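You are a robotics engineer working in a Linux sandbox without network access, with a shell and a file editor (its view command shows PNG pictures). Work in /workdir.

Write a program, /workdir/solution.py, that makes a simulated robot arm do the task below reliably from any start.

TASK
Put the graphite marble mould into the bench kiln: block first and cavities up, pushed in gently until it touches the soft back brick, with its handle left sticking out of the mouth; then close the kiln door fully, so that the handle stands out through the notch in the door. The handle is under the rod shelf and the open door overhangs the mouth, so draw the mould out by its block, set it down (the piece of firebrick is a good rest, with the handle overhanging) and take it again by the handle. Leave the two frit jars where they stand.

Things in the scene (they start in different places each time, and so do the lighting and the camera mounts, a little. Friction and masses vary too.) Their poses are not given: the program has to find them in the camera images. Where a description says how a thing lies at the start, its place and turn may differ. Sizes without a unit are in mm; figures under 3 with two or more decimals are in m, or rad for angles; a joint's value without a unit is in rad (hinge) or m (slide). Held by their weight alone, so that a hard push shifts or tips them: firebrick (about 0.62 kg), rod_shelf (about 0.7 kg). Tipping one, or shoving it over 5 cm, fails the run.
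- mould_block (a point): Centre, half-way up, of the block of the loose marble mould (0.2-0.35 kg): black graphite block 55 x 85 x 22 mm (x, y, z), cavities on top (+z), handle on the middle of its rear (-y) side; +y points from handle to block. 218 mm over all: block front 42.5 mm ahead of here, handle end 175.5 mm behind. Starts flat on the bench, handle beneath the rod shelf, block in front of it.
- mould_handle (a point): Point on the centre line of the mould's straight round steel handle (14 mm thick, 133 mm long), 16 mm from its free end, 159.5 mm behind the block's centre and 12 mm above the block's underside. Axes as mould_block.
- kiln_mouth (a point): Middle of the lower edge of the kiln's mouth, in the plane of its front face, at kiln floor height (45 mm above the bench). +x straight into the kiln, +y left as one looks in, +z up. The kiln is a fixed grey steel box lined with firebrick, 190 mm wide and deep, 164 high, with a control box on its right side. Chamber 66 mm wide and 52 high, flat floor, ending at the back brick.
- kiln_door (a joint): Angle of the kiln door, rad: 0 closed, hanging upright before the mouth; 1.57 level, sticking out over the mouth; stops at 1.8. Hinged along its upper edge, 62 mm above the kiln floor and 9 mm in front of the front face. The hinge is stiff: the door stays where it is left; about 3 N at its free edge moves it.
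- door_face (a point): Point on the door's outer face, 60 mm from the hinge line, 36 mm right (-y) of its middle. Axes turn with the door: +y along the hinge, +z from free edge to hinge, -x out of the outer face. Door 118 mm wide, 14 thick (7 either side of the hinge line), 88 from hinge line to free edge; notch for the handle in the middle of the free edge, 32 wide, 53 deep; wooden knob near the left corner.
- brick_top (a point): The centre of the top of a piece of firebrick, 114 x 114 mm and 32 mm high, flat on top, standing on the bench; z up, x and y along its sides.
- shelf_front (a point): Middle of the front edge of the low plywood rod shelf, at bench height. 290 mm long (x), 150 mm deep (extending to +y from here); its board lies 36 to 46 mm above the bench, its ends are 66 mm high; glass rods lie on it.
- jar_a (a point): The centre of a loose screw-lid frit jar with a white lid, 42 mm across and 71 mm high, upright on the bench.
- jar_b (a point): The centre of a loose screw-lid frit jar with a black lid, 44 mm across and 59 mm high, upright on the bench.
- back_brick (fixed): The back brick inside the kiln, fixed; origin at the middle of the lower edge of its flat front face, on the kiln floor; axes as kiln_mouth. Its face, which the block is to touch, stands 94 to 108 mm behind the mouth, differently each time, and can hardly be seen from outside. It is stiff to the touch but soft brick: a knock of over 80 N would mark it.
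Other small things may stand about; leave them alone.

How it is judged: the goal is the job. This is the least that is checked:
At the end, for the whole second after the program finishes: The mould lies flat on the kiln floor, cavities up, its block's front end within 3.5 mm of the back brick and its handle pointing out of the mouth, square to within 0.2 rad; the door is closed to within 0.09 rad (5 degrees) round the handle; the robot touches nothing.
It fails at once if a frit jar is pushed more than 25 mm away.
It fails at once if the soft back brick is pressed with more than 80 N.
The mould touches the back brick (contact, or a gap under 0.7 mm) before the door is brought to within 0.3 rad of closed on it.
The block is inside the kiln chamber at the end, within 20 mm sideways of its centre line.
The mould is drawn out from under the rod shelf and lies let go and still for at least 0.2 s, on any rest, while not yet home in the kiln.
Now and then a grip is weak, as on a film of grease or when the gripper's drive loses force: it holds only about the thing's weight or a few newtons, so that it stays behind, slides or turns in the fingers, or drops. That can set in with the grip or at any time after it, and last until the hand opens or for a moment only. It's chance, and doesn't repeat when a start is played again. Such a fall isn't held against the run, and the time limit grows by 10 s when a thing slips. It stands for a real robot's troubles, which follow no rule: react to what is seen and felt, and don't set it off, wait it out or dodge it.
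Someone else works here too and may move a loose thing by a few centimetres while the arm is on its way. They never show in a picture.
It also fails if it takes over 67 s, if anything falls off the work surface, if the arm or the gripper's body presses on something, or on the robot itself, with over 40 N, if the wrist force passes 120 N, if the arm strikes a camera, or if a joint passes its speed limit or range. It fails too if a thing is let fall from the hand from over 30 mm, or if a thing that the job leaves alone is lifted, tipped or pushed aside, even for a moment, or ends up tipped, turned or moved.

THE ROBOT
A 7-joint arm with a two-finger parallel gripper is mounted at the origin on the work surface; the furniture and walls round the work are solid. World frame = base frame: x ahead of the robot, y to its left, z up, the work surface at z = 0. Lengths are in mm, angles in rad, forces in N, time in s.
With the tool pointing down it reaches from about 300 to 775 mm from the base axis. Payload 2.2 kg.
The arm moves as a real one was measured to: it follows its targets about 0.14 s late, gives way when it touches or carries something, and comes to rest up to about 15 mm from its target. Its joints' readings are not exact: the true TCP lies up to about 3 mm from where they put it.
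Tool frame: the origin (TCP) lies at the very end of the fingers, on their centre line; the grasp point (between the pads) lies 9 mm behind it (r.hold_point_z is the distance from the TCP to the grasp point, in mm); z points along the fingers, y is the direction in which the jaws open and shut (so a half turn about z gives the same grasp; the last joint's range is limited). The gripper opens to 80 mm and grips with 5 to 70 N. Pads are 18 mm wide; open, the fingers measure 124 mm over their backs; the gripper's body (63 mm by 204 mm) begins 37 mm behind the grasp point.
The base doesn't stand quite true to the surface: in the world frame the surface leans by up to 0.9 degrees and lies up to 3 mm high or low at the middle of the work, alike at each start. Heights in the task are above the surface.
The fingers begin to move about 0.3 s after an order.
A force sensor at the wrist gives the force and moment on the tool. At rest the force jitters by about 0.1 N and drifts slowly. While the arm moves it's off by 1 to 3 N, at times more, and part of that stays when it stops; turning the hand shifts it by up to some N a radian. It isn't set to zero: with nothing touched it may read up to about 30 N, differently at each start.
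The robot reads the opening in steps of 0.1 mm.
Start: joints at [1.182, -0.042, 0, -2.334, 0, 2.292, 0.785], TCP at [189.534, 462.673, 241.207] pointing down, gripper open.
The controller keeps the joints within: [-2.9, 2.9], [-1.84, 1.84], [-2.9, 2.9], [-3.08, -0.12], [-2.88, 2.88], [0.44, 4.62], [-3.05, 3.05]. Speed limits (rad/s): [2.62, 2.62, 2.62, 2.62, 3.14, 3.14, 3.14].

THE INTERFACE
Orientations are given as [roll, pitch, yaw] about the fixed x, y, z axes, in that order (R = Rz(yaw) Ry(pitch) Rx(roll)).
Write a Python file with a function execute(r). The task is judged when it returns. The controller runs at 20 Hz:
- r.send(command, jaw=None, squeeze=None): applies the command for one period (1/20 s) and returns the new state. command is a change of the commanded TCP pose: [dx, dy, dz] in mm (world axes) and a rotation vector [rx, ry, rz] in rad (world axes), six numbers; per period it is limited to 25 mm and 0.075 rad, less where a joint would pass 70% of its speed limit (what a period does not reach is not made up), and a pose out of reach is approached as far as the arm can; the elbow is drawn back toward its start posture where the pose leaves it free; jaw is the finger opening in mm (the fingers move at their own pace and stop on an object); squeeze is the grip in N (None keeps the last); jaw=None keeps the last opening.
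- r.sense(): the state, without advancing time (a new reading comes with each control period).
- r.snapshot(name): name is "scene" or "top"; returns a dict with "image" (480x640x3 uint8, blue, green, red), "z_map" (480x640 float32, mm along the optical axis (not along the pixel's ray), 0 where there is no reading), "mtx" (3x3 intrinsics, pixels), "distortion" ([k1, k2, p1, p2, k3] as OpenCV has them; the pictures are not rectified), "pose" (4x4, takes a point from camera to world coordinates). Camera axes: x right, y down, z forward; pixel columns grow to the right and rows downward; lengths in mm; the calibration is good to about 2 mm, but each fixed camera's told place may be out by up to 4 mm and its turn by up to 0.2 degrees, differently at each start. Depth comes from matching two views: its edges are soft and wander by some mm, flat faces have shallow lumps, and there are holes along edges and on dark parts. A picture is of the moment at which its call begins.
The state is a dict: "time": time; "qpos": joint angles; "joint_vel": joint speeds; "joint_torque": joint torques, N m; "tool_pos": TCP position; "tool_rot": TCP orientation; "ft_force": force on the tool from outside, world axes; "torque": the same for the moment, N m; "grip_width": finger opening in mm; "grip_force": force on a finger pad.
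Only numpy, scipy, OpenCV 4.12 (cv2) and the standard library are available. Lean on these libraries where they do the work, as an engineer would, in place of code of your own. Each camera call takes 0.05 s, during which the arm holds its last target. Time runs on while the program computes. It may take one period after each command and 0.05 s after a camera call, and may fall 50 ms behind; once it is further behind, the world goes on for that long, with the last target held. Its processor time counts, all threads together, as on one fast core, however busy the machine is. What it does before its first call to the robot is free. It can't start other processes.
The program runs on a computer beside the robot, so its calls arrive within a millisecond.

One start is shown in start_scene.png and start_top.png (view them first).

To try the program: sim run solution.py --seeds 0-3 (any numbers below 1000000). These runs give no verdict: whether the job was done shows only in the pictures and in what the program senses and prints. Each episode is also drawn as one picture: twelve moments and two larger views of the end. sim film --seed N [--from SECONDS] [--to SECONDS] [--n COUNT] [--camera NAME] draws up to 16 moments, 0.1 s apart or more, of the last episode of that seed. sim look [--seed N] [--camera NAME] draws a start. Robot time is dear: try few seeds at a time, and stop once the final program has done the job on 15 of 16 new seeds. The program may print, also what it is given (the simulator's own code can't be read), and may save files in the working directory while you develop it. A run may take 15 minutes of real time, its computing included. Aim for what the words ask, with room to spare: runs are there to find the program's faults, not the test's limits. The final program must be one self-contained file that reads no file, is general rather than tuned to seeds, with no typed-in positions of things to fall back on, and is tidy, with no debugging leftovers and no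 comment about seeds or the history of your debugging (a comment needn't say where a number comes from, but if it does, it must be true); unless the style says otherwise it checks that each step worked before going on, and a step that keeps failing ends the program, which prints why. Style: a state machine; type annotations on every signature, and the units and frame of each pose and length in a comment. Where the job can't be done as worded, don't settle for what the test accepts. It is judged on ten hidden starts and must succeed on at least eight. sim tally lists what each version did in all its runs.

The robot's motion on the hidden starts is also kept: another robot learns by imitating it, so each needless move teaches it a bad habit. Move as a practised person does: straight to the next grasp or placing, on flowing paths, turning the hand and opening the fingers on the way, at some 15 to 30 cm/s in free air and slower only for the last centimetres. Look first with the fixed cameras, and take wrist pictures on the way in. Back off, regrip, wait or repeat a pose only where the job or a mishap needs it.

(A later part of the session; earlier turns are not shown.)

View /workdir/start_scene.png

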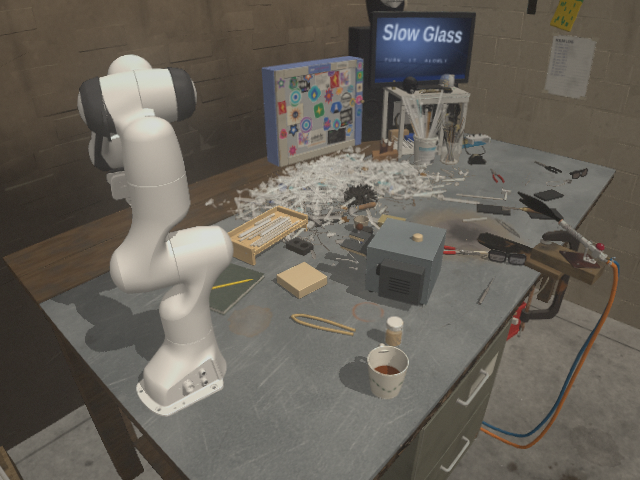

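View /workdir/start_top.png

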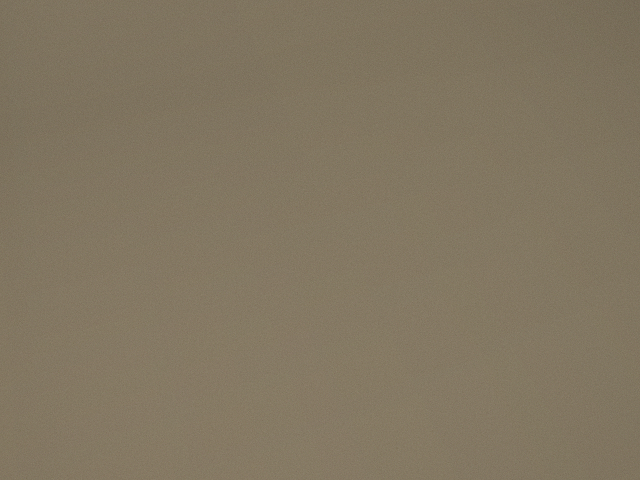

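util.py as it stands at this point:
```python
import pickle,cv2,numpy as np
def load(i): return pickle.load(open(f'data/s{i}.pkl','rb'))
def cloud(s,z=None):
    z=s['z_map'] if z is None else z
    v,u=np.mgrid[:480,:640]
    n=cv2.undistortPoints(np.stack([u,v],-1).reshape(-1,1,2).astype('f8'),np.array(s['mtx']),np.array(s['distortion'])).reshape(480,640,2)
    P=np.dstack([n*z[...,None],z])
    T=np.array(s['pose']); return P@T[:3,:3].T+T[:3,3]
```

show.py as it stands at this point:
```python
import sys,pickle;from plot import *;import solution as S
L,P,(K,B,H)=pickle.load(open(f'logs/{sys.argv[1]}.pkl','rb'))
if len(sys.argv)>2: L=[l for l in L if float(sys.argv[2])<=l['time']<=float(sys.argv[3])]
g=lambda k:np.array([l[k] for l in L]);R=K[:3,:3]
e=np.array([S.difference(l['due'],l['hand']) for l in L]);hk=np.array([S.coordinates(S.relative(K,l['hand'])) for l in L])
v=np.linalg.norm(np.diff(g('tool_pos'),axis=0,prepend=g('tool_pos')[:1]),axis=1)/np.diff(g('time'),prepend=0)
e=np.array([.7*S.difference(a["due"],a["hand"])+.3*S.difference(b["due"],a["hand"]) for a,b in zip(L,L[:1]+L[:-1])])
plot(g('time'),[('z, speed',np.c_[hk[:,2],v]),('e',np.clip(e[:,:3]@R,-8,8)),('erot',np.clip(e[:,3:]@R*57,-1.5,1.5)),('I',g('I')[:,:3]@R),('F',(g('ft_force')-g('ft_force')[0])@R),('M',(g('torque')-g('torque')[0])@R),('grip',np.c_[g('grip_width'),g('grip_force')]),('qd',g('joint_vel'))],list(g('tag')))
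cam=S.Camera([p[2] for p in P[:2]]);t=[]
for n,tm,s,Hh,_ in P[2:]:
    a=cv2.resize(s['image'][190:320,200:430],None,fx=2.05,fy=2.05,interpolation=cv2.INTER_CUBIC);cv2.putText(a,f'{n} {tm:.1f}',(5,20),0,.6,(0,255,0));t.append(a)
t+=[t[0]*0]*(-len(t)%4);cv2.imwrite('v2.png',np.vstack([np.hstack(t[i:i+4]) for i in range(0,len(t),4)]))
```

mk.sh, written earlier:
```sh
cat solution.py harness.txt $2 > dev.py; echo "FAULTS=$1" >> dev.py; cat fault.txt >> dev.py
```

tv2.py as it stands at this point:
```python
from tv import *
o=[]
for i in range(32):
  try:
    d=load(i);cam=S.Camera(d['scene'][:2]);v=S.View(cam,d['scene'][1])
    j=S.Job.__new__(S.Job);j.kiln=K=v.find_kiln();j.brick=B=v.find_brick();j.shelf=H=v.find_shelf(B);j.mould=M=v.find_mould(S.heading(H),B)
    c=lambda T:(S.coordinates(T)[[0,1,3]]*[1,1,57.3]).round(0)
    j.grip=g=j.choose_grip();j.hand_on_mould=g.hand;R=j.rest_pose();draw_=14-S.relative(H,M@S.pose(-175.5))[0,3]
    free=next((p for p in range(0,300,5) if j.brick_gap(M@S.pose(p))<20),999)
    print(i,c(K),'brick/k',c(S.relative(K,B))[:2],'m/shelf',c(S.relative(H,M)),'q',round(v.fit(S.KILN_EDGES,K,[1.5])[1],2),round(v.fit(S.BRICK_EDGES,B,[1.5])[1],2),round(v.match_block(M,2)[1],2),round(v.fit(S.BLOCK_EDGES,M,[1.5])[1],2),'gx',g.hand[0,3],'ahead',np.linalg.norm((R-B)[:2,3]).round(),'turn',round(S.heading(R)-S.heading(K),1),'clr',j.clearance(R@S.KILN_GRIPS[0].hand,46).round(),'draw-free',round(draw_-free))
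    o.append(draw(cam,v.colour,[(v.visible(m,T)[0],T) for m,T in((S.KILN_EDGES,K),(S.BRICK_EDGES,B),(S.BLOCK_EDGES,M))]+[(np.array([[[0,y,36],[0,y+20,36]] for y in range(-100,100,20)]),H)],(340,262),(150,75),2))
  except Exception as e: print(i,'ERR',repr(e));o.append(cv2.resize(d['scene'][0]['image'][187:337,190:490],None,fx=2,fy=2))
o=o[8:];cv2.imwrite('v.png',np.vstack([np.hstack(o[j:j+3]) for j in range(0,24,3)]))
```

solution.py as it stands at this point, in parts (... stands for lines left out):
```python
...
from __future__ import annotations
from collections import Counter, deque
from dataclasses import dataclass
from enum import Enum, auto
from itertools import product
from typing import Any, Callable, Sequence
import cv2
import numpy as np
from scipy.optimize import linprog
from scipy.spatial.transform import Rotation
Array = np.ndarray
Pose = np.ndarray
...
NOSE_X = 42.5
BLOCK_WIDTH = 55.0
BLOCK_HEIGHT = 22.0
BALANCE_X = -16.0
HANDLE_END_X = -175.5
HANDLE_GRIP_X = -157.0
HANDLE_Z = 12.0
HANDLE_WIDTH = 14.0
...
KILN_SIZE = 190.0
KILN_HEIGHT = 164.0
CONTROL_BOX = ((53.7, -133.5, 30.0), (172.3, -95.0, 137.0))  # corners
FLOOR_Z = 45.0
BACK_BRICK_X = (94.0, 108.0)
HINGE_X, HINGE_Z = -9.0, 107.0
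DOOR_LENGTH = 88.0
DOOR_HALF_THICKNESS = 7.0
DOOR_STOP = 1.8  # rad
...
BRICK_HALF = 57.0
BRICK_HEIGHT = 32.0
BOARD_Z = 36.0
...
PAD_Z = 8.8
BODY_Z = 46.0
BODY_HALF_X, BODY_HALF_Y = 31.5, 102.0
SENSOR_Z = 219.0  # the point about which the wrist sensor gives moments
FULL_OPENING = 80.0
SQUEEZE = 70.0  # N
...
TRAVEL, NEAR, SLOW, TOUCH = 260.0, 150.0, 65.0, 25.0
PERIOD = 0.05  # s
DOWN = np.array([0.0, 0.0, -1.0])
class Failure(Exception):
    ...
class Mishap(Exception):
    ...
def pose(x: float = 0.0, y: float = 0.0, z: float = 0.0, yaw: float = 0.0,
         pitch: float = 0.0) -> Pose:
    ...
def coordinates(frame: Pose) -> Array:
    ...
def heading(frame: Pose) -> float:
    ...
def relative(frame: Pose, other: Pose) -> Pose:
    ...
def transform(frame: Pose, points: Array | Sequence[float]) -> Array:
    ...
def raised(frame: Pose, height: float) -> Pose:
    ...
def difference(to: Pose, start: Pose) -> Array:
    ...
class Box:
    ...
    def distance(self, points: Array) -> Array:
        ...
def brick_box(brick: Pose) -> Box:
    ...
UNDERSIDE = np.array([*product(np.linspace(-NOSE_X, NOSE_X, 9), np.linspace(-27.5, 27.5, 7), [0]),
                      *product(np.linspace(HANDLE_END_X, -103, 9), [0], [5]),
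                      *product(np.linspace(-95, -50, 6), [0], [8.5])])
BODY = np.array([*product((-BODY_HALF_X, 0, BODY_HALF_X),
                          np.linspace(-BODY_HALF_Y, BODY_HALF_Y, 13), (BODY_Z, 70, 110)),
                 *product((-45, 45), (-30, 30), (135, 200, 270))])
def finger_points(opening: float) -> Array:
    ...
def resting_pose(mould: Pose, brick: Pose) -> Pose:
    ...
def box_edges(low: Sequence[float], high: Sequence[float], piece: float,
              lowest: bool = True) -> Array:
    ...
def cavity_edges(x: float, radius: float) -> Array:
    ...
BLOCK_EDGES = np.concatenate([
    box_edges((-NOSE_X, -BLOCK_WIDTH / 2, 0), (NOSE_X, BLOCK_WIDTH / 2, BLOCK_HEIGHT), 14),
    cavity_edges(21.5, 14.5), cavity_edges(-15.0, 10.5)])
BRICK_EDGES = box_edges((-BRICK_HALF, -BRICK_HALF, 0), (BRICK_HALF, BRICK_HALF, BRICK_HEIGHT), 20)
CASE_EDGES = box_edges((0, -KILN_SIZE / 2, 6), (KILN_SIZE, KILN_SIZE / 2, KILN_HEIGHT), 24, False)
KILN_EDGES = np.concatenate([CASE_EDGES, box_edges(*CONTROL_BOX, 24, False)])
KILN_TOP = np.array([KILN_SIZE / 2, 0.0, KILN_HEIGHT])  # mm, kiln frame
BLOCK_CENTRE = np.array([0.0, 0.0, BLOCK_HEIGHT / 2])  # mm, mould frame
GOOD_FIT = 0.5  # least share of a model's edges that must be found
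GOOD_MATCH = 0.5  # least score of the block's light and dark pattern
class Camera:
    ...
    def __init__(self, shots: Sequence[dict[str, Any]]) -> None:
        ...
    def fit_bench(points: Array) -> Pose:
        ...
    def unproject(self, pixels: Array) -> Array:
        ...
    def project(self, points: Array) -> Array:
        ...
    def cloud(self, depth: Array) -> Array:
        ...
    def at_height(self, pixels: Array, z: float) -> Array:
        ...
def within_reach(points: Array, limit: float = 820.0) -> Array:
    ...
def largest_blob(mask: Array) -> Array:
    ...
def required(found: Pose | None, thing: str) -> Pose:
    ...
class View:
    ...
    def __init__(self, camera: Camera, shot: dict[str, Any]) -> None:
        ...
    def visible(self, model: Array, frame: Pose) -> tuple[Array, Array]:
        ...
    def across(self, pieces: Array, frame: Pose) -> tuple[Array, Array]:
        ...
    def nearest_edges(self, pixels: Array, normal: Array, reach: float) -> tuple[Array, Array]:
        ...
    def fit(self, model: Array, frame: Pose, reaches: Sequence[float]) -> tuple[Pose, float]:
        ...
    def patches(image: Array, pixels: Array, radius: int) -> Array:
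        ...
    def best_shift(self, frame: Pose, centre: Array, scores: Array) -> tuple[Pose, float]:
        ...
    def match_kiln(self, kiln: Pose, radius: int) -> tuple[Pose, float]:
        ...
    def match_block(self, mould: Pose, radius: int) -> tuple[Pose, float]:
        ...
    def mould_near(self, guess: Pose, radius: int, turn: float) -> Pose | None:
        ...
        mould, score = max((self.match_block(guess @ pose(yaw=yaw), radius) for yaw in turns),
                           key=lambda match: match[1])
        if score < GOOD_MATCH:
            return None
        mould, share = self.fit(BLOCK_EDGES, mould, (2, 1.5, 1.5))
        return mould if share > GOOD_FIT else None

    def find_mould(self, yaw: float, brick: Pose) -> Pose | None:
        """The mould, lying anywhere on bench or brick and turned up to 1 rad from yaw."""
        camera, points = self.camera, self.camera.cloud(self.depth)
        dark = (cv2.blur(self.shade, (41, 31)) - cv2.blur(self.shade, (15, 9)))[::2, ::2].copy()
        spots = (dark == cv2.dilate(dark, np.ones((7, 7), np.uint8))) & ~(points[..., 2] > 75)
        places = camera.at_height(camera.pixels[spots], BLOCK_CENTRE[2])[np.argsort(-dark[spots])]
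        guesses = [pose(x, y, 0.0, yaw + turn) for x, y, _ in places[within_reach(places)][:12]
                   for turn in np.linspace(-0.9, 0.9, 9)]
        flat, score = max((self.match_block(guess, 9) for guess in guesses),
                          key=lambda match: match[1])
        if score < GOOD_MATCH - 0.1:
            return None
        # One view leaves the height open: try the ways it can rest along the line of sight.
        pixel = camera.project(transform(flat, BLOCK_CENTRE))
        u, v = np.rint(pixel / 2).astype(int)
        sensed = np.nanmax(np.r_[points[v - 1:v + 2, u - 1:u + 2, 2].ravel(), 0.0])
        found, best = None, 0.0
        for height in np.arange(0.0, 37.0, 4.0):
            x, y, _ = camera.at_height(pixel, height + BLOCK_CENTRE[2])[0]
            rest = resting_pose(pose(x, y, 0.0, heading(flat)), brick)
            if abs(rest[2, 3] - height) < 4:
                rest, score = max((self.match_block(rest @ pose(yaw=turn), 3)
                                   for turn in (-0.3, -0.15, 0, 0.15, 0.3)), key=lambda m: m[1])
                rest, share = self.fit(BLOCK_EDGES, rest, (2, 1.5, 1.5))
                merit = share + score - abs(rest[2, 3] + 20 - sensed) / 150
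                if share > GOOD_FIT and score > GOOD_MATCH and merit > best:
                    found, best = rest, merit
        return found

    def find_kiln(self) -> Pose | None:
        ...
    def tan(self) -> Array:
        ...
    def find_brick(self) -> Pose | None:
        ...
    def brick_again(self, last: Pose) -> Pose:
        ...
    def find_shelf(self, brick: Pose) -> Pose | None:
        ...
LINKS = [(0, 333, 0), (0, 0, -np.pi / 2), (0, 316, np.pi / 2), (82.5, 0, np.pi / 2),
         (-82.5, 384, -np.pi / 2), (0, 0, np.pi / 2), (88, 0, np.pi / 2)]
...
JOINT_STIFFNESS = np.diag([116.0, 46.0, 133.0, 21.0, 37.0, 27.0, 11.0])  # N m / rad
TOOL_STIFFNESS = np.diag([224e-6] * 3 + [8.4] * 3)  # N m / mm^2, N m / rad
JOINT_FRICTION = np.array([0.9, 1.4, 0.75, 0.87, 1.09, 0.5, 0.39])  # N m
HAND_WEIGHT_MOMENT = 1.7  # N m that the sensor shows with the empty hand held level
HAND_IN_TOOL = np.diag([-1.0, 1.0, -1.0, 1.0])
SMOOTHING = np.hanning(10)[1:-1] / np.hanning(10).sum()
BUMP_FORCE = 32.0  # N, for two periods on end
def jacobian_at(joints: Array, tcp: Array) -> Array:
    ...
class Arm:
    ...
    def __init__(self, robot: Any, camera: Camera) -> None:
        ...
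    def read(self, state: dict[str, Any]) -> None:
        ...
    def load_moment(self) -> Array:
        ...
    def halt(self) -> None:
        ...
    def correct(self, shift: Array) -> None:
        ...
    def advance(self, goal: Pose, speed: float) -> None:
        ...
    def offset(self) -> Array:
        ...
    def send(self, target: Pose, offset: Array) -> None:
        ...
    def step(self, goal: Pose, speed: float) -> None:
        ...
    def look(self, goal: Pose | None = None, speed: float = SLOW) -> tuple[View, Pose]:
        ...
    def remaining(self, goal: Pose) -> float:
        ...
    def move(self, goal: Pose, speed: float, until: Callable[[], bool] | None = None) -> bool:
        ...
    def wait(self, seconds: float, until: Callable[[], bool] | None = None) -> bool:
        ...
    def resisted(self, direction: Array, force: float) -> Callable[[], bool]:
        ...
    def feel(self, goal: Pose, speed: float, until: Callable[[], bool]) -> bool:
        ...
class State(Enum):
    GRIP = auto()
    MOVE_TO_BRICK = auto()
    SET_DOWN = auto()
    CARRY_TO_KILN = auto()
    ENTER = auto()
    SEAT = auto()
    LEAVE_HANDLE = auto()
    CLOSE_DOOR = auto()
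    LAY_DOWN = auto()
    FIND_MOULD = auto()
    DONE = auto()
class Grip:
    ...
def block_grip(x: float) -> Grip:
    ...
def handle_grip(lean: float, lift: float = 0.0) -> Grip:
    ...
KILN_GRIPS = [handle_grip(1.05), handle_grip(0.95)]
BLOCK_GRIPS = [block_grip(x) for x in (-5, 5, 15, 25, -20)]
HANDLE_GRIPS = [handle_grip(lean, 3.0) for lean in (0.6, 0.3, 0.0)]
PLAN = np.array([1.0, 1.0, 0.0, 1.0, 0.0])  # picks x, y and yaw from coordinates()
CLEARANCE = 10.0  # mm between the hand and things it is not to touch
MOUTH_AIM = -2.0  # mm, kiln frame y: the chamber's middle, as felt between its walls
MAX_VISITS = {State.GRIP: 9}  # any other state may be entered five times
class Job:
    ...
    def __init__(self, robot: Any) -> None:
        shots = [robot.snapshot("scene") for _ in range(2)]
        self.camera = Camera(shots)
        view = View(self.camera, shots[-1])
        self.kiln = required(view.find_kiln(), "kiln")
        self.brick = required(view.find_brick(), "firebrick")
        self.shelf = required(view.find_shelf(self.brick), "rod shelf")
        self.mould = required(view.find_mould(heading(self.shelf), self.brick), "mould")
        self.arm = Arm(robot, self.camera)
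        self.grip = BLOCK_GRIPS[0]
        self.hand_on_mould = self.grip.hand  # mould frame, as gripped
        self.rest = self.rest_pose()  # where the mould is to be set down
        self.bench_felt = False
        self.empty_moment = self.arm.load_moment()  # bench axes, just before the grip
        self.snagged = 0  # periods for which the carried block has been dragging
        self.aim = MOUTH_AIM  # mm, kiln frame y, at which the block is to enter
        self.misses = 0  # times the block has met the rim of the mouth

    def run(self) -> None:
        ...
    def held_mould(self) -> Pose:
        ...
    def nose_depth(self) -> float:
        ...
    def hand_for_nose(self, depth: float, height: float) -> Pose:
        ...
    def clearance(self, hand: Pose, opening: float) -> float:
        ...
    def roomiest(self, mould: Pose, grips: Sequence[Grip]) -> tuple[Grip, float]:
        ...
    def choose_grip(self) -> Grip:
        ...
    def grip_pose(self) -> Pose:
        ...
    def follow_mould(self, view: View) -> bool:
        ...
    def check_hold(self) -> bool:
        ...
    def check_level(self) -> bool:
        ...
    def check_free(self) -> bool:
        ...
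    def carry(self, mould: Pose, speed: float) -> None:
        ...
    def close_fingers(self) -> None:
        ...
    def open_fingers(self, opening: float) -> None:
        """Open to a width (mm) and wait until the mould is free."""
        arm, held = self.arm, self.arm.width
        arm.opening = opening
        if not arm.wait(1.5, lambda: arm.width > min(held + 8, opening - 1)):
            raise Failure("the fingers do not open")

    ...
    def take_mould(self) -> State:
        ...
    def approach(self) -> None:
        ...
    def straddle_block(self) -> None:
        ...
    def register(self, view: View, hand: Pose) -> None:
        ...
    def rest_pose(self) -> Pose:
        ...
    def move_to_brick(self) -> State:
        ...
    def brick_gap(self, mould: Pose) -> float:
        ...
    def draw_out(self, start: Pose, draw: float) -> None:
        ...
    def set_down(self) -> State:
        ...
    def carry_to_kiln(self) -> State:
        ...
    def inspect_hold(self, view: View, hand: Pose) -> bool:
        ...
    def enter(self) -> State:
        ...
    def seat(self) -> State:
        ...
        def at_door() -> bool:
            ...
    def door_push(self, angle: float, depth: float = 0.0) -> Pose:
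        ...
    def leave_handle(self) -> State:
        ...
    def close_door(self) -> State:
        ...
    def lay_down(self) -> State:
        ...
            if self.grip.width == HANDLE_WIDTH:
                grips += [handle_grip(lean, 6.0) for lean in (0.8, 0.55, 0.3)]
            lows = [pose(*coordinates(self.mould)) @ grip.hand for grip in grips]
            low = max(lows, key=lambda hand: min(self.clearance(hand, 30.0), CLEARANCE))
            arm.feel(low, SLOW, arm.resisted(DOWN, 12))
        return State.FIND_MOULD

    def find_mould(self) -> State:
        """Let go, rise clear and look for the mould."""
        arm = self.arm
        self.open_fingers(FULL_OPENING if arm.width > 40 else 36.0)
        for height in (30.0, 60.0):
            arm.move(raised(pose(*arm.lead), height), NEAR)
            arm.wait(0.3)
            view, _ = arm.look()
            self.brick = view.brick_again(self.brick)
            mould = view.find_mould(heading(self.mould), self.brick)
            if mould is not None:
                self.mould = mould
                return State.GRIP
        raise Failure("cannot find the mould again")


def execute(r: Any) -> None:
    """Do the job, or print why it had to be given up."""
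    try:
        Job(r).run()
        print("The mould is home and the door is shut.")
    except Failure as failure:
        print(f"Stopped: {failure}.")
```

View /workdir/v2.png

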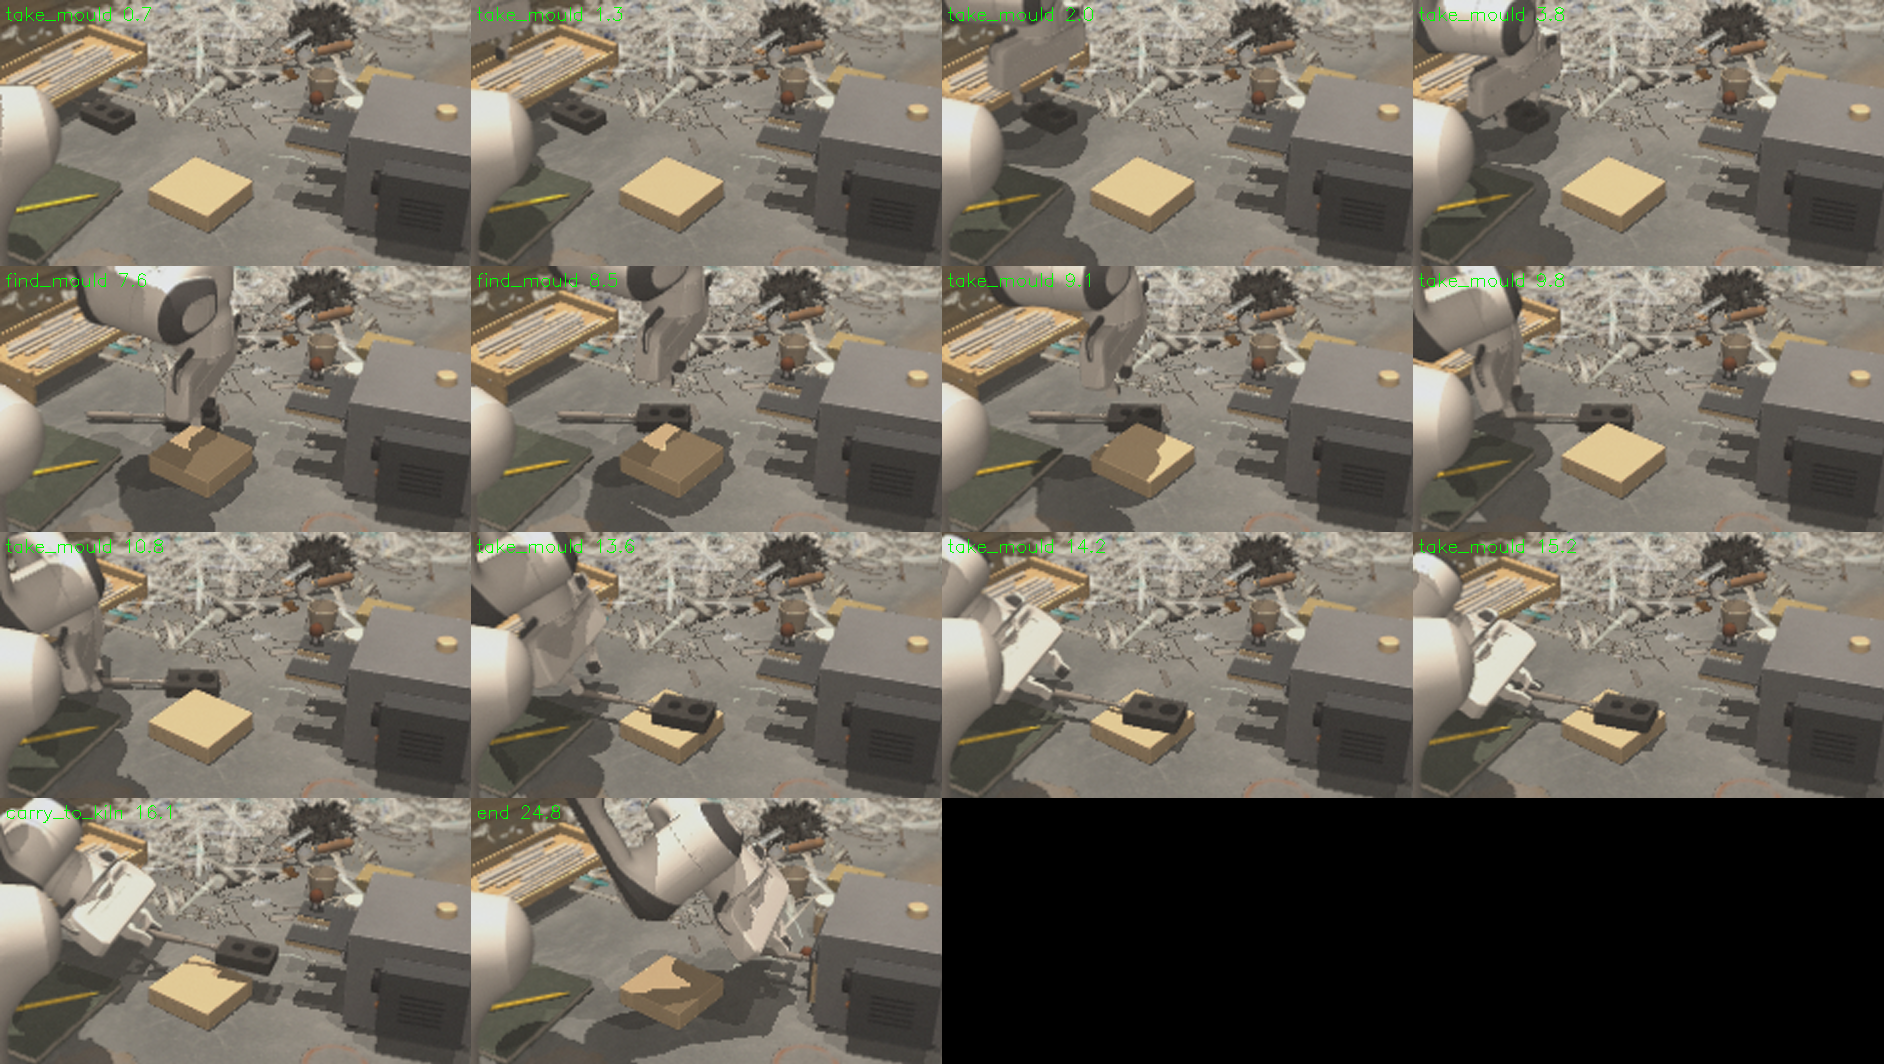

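```bash
cd /workdir; python3 - <<'E'
exec(open('ed.py').read())
rep('''    def find_mould(self, yaw: float, brick: Pose) -> Pose | None:
        """The mould, lying anywhere on bench or brick and turned up to 1 rad from yaw."""''','''    def find_mould(self, region: Box, brick: Pose) -> Pose | None:
        """The mould lying on bench or brick, its block in a region, up to 1 rad off its yaw."""''')
between("        guesses = [pose(x, y, 0.0, yaw + turn)","        if score < GOOD_MATCH - 0.1",'''        guesses = [pose(x, y, 0.0, heading(region.frame) + turn)
                   for x, y, _ in places[region.distance(places) == 0][:8]
                   for turn in np.linspace(-0.9, 0.9, 9)]
        flat, score = max((self.match_block(guess, 9) for guess in guesses),
                          key=lambda match: match[1], default=(None, 0.0))
''')
rep('''        self.mould = required(view.find_mould(heading(self.shelf), self.brick), "mould")
''','''        before_shelf = Box(self.shelf, (0, -250, 0), (160, 250, BLOCK_HEIGHT))
        self.mould = required(view.find_mould(before_shelf, self.brick), "mould")  # as it last lay
''')
between("    def find_mould(self) -> State","def execute",'''    def find_mould(self) -> State:
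        """Let go, rise clear and look for the mould between where it lay and the hand."""
        arm = self.arm
        last = pose(*self.mould[:2, 3], 0.0, heading(self.mould))
        ends = np.array([(0.0, 0.0, 0.0), relative(last, arm.hand)[:3, 3]])
        region = Box(last, ends.min(axis=0) - 120, ends.max(axis=0) + 120)
        self.open_fingers(FULL_OPENING if self.grip.width == BLOCK_WIDTH else 36.0)
        first = 120 - arm.hand[2, 3] if self.grip.width == BLOCK_WIDTH else 30.0
        for rise in (first, 50.0):
            arm.move(raised(pose(*arm.lead), rise), NEAR)
            arm.wait(0.3)
            view, _ = arm.look()
            self.brick = view.brick_again(self.brick)
            mould = view.find_mould(region, self.brick)
            if mould is not None:
                self.mould = mould
                return State.GRIP
        raise Failure("cannot find the mould again")


''')
rep('''        if not arm.wait(1.5, lambda: arm.width > min(held + 8, opening - 1)):''','''        if not arm.wait(1.5, lambda: arm.width > min(held + 8, opening - 2)):''')
save()
E
sed -i 's/v.find_mould(S.heading(H),B)/v.find_mould(S.Box(H,(0,-250,0),(160,250,22)),B)/' tv.py tv2.py; python3 tv2.py | grep -o "^[0-9]* \|m/shelf [^]]*\]\|q [0-9. ]*\|ERR.*" | paste - - - - - -
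python3 - <<'E'
import cv2,numpy as np,solution as S
from util import load
o=[]
for i in range(32):
    d=load(i);cam=S.Camera(d['scene'][:2]);v=S.View(cam,d['scene'][1]);K=v.find_kiln()
    X,Y=np.meshgrid(np.arange(-240,20,1.1),np.arange(280,60,-1.1));p=np.dstack([X,Y,X*0+65])
    a=cv2.remap(d['scene'][1]['image'],cam.project(S.transform(K,p)).astype('f4'),None,cv2.INTER_CUBIC);a=cv2.convertScaleAbs(a,alpha=1.3)
    r=int((280-100)/1.1);cv2.line(a,(0,r),(240,r),(0,0,255));cv2.putText(a,str(i),(2,14),0,.5,(0,255,0));o.append(a)
cv2.imwrite('v3.png',np.vstack([np.hstack(o[j:j+8]) for j in range(0,32,8)]))
E
cat > moved.txt <<'E'
_init2=Job.__init__
def init2(self,r):
    _init2(self,r);self.mould=self.mould@pose(25,-28,0,.2)
Job.__init__=init2
E
sh mk.sh "[('move_to_brick',1,1.25,.5,3)]"; sim run dev.py --seeds 0
sh mk.sh "[('move_to_brick',1,0,1.0,1),('move_to_brick',2,1.3,.5,3)]" moved.txt; sim run dev.py --seeds 2; python3 show.py 645574; cp v2.png v4.png;  python3 show.py 48104
```

View /workdir/v3.png

View /workdir/v4.png

View /workdir/v2.png

```text
0 	m/shelf [59. 17. -5.]	q 0.78 0.74 0.92 0.79 	1 	m/shelf [ 49. -49.  -0.]	q 0.8 0.71 0.93 0.79 
2 	m/shelf [51. -6.  2.]	q 0.81 0.73 0.82 0.8 	3 	m/shelf [53. -3.  4.]	q 0.7 0.87 0.87 0.85 
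4 	m/shelf [ 51. -19.  -3.]	q 0.83 0.88 0.88 0.78 	5 	m/shelf [48. -2.  5.]	q 0.8 0.79 0.86 0.85 
6 	m/shelf [49. -3.  3.]	q 0.73 0.73 0.9 0.79 	7 	m/shelf [ 54. -58.   0.]	q 0.81 0.86 0.83 0.85 
8 	m/shelf [ 55. -18.  -2.]	q 0.75 0.85 0.87 0.8 	9 	m/shelf [ 52. -33.   2.]	q 0.79 0.78 0.87 0.76 
10 	m/shelf [ 48. -18.   4.]	q 0.73 0.62 0.87 0.76 	11 	m/shelf [56. 51.  3.]	q 0.85 0.74 0.91 0.79 
12 	m/shelf [ 58. -17.  -0.]	q 0.73 0.85 0.94 0.83 	13 	m/shelf [55.  2. -1.]	q 0.7 0.86 0.9 0.82 
14 	m/shelf [52. -2. -0.]	q 0.74 0.71 0.87 0.76 	15 	m/shelf [50.  5.  5.]	q 0.74 0.79 0.93 0.81 
16 	m/shelf [51.  9.  6.]	q 0.76 0.77 0.87 0.8 	17 	m/shelf [ 50. -32.   2.]	q 0.72 0.83 0.9 0.79 
18 	m/shelf [ 48. -33.  -8.]	q 0.82 0.8 0.83 0.82 	19 	m/shelf [ 51. -49.   3.]	q 0.78 0.75 0.88 0.8 
20 	m/shelf [ 55. -21.   1.]	q 0.57 0.74 0.96 0.82 	21 	m/shelf [55. 71.  3.]	q 0.86 0.81 0.77 0.74 
22 	m/shelf [ 55. -44.   4.]	q 0.73 0.72 0.85 0.76 	23 	m/shelf [ 53. -39.  -1.]	q 0.78 0.78 0.83 0.74 
24 	m/shelf [58. 35.  1.]	q 0.71 0.77 0.87 0.83 	25 	m/shelf [ 50. -34.   0.]	q 0.76 0.71 0.87 0.78 
26 	m/shelf [54.  5. -4.]	q 0.74 0.76 0.93 0.81 	27 	m/shelf [ 48. -14.  -2.]	q 0.77 0.89 0.86 0.82 
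28 	m/shelf [58. 40. -4.]	q 0.68 0.81 0.94 0.76 	29 	m/shelf [47. 60. -4.]	q 0.76 0.72 0.91 0.85 
30 	m/shelf [51. 69.  4.]	q 0.72 0.71 0.97 0.82 	31 	m/shelf [56. 42. -4.]	q 0.67 0.85 0.64 0.69 
seed 0: ran (27.12 s, 0.17 s of it while the program computed)
  peaks (forces smoothed over 0.04 s; joint_speed as a share of its limit): {'wrist_N': 19.04, 'joint_speed': 0.39}
  printed:
    kiln [643.9, -77.6, 0.0, -83.0] brick [464.8, 107.2, 0.0, -2.9] mould [525.1, 321.6, 0.0, -103.2] plane 7.3
     5.39 INJECT move_to_brick 3 nose -277
    SET_DOWN: the mould slid out of the fingers
     6.54 lay_down end: held/kiln [-145.8, -156.2, 47.1, -1.7, 0.1] hand/kiln [-194.5, -154.7, 49.3, -1.7, 0.3] w 27.3
     8.09 find_mould end: held/kiln [-147.8, -155.7, 122.6, -1.6, 0.1] hand/kiln [-196.5, -154.3, 124.8, -1.6, 0.3] w 80.0
    20.43 seat end: held/kiln [104.9, -0.6, 46.0, 0.2, -0.0] hand/kiln [-86.3, -1.2, 53.5, 0.2, -60.5] w 12.8
    The mould is home and the door is shut.
    0.7:[0.1, -0.0, 0.0] 1.2:[0.2, -0.0, 0.0] 1.8:[-0.5, 0.0, -0.1] 2.1:[-0.5, -0.1, -0.3] CORRECT[-0.  -0.   5.6] 4.1:None 8.7:[-1.0, 0.6, 0.3] 9.2:[-1.4, 0.2, -0.4] 10.8:None 13.5:[-0.5, -1.8, -0.2] 14.0:[-0.2, -2.3, 0.1] 14.6:[-0.2, -2.5, -0.3] 15.6:[-0.4, -3.6, -0.1] CORRECT[-3.6 -0.5 -0. ] 16.8:[6.0, -7.9, -1.8]
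    door tip x -21.6 expected -22.9
    log 645574
seed 0 drawn, picture: /workdir/pics/film_52_0.png
1 run
seed 2: ran (33.11 s, 0.46 s of it while the program computed)
  peaks (forces smoothed over 0.04 s; joint_speed as a share of its limit): {'wrist_N': 17.37, 'joint_speed': 0.4}
  printed:
    kiln [625.3, -83.4, 0.0, -81.0] brick [473.7, 109.5, 0.0, 76.6] mould [480.8, 319.5, 0.0, -97.0] plane 4.4
     3.95 INJECT move_to_brick 1 nose -379
    MOVE_TO_BRICK: the mould slid out of the fingers
     5.55 lay_down end: held/kiln [-264.3, -122.8, 42.4, -16.0, -9.1] hand/kiln [-311.0, -109.4, 36.7, -16.0, -8.9] w 30.3
     7.25 find_mould end: held/kiln [-267.5, -121.4, 128.5, -15.9, -8.9] hand/kiln [-314.2, -108.0, 123.0, -15.9, -8.7] w 80.0
    11.14 INJECT move_to_brick 3 nose -276
    SET_DOWN: the mould slid out of the fingers
    12.29 lay_down end: held/kiln [-141.4, -120.1, 47.0, -1.1, 0.1] hand/kiln [-188.4, -119.3, 50.1, -1.1, 0.0] w 27.3
    13.84 find_mould end: held/kiln [-143.1, -121.0, 122.0, -1.0, 0.1] hand/kiln [-190.2, -120.2, 125.1, -1.0, 0.0] w 80.0
    26.21 seat end: held/kiln [103.0, -0.6, 45.8, 0.2, 0.0] hand/kiln [-88.7, -1.3, 53.3, 0.2, -60.4] w 12.8
    The mould is home and the door is shut.
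    0.8:[-19.0, 32.4, -11.3] 1.4:[0.1, -0.1, 0.1] 2.0:[0.0, -0.1, -0.4] CORRECT[-0. -0.  4.] 4.0:[0.7, -5.9, -0.7] 7.9:[-0.1, -0.0, 0.2] 8.2:[-0.2, -0.0, 0.1] 9.8:None 14.6:[-0.1, 0.2, -0.5] 15.0:[-0.1, -0.3, -1.5] 16.7:None 19.5:[0.0, -3.4, 0.6] 20.1:[0.2, -3.1, 0.7] 20.7:[0.2, -3.9, 1.0] 21.7:[0.1, -4.7, 0.6] CORRECT[-4.6 -0.8 -0. ] 22.7:[3.5, -6.1, -0.8]
    door tip x -15.0 expected -22.9
    log 48104
seed 2 drawn, picture: /workdir/pics/film_53_2.png
1 run
```

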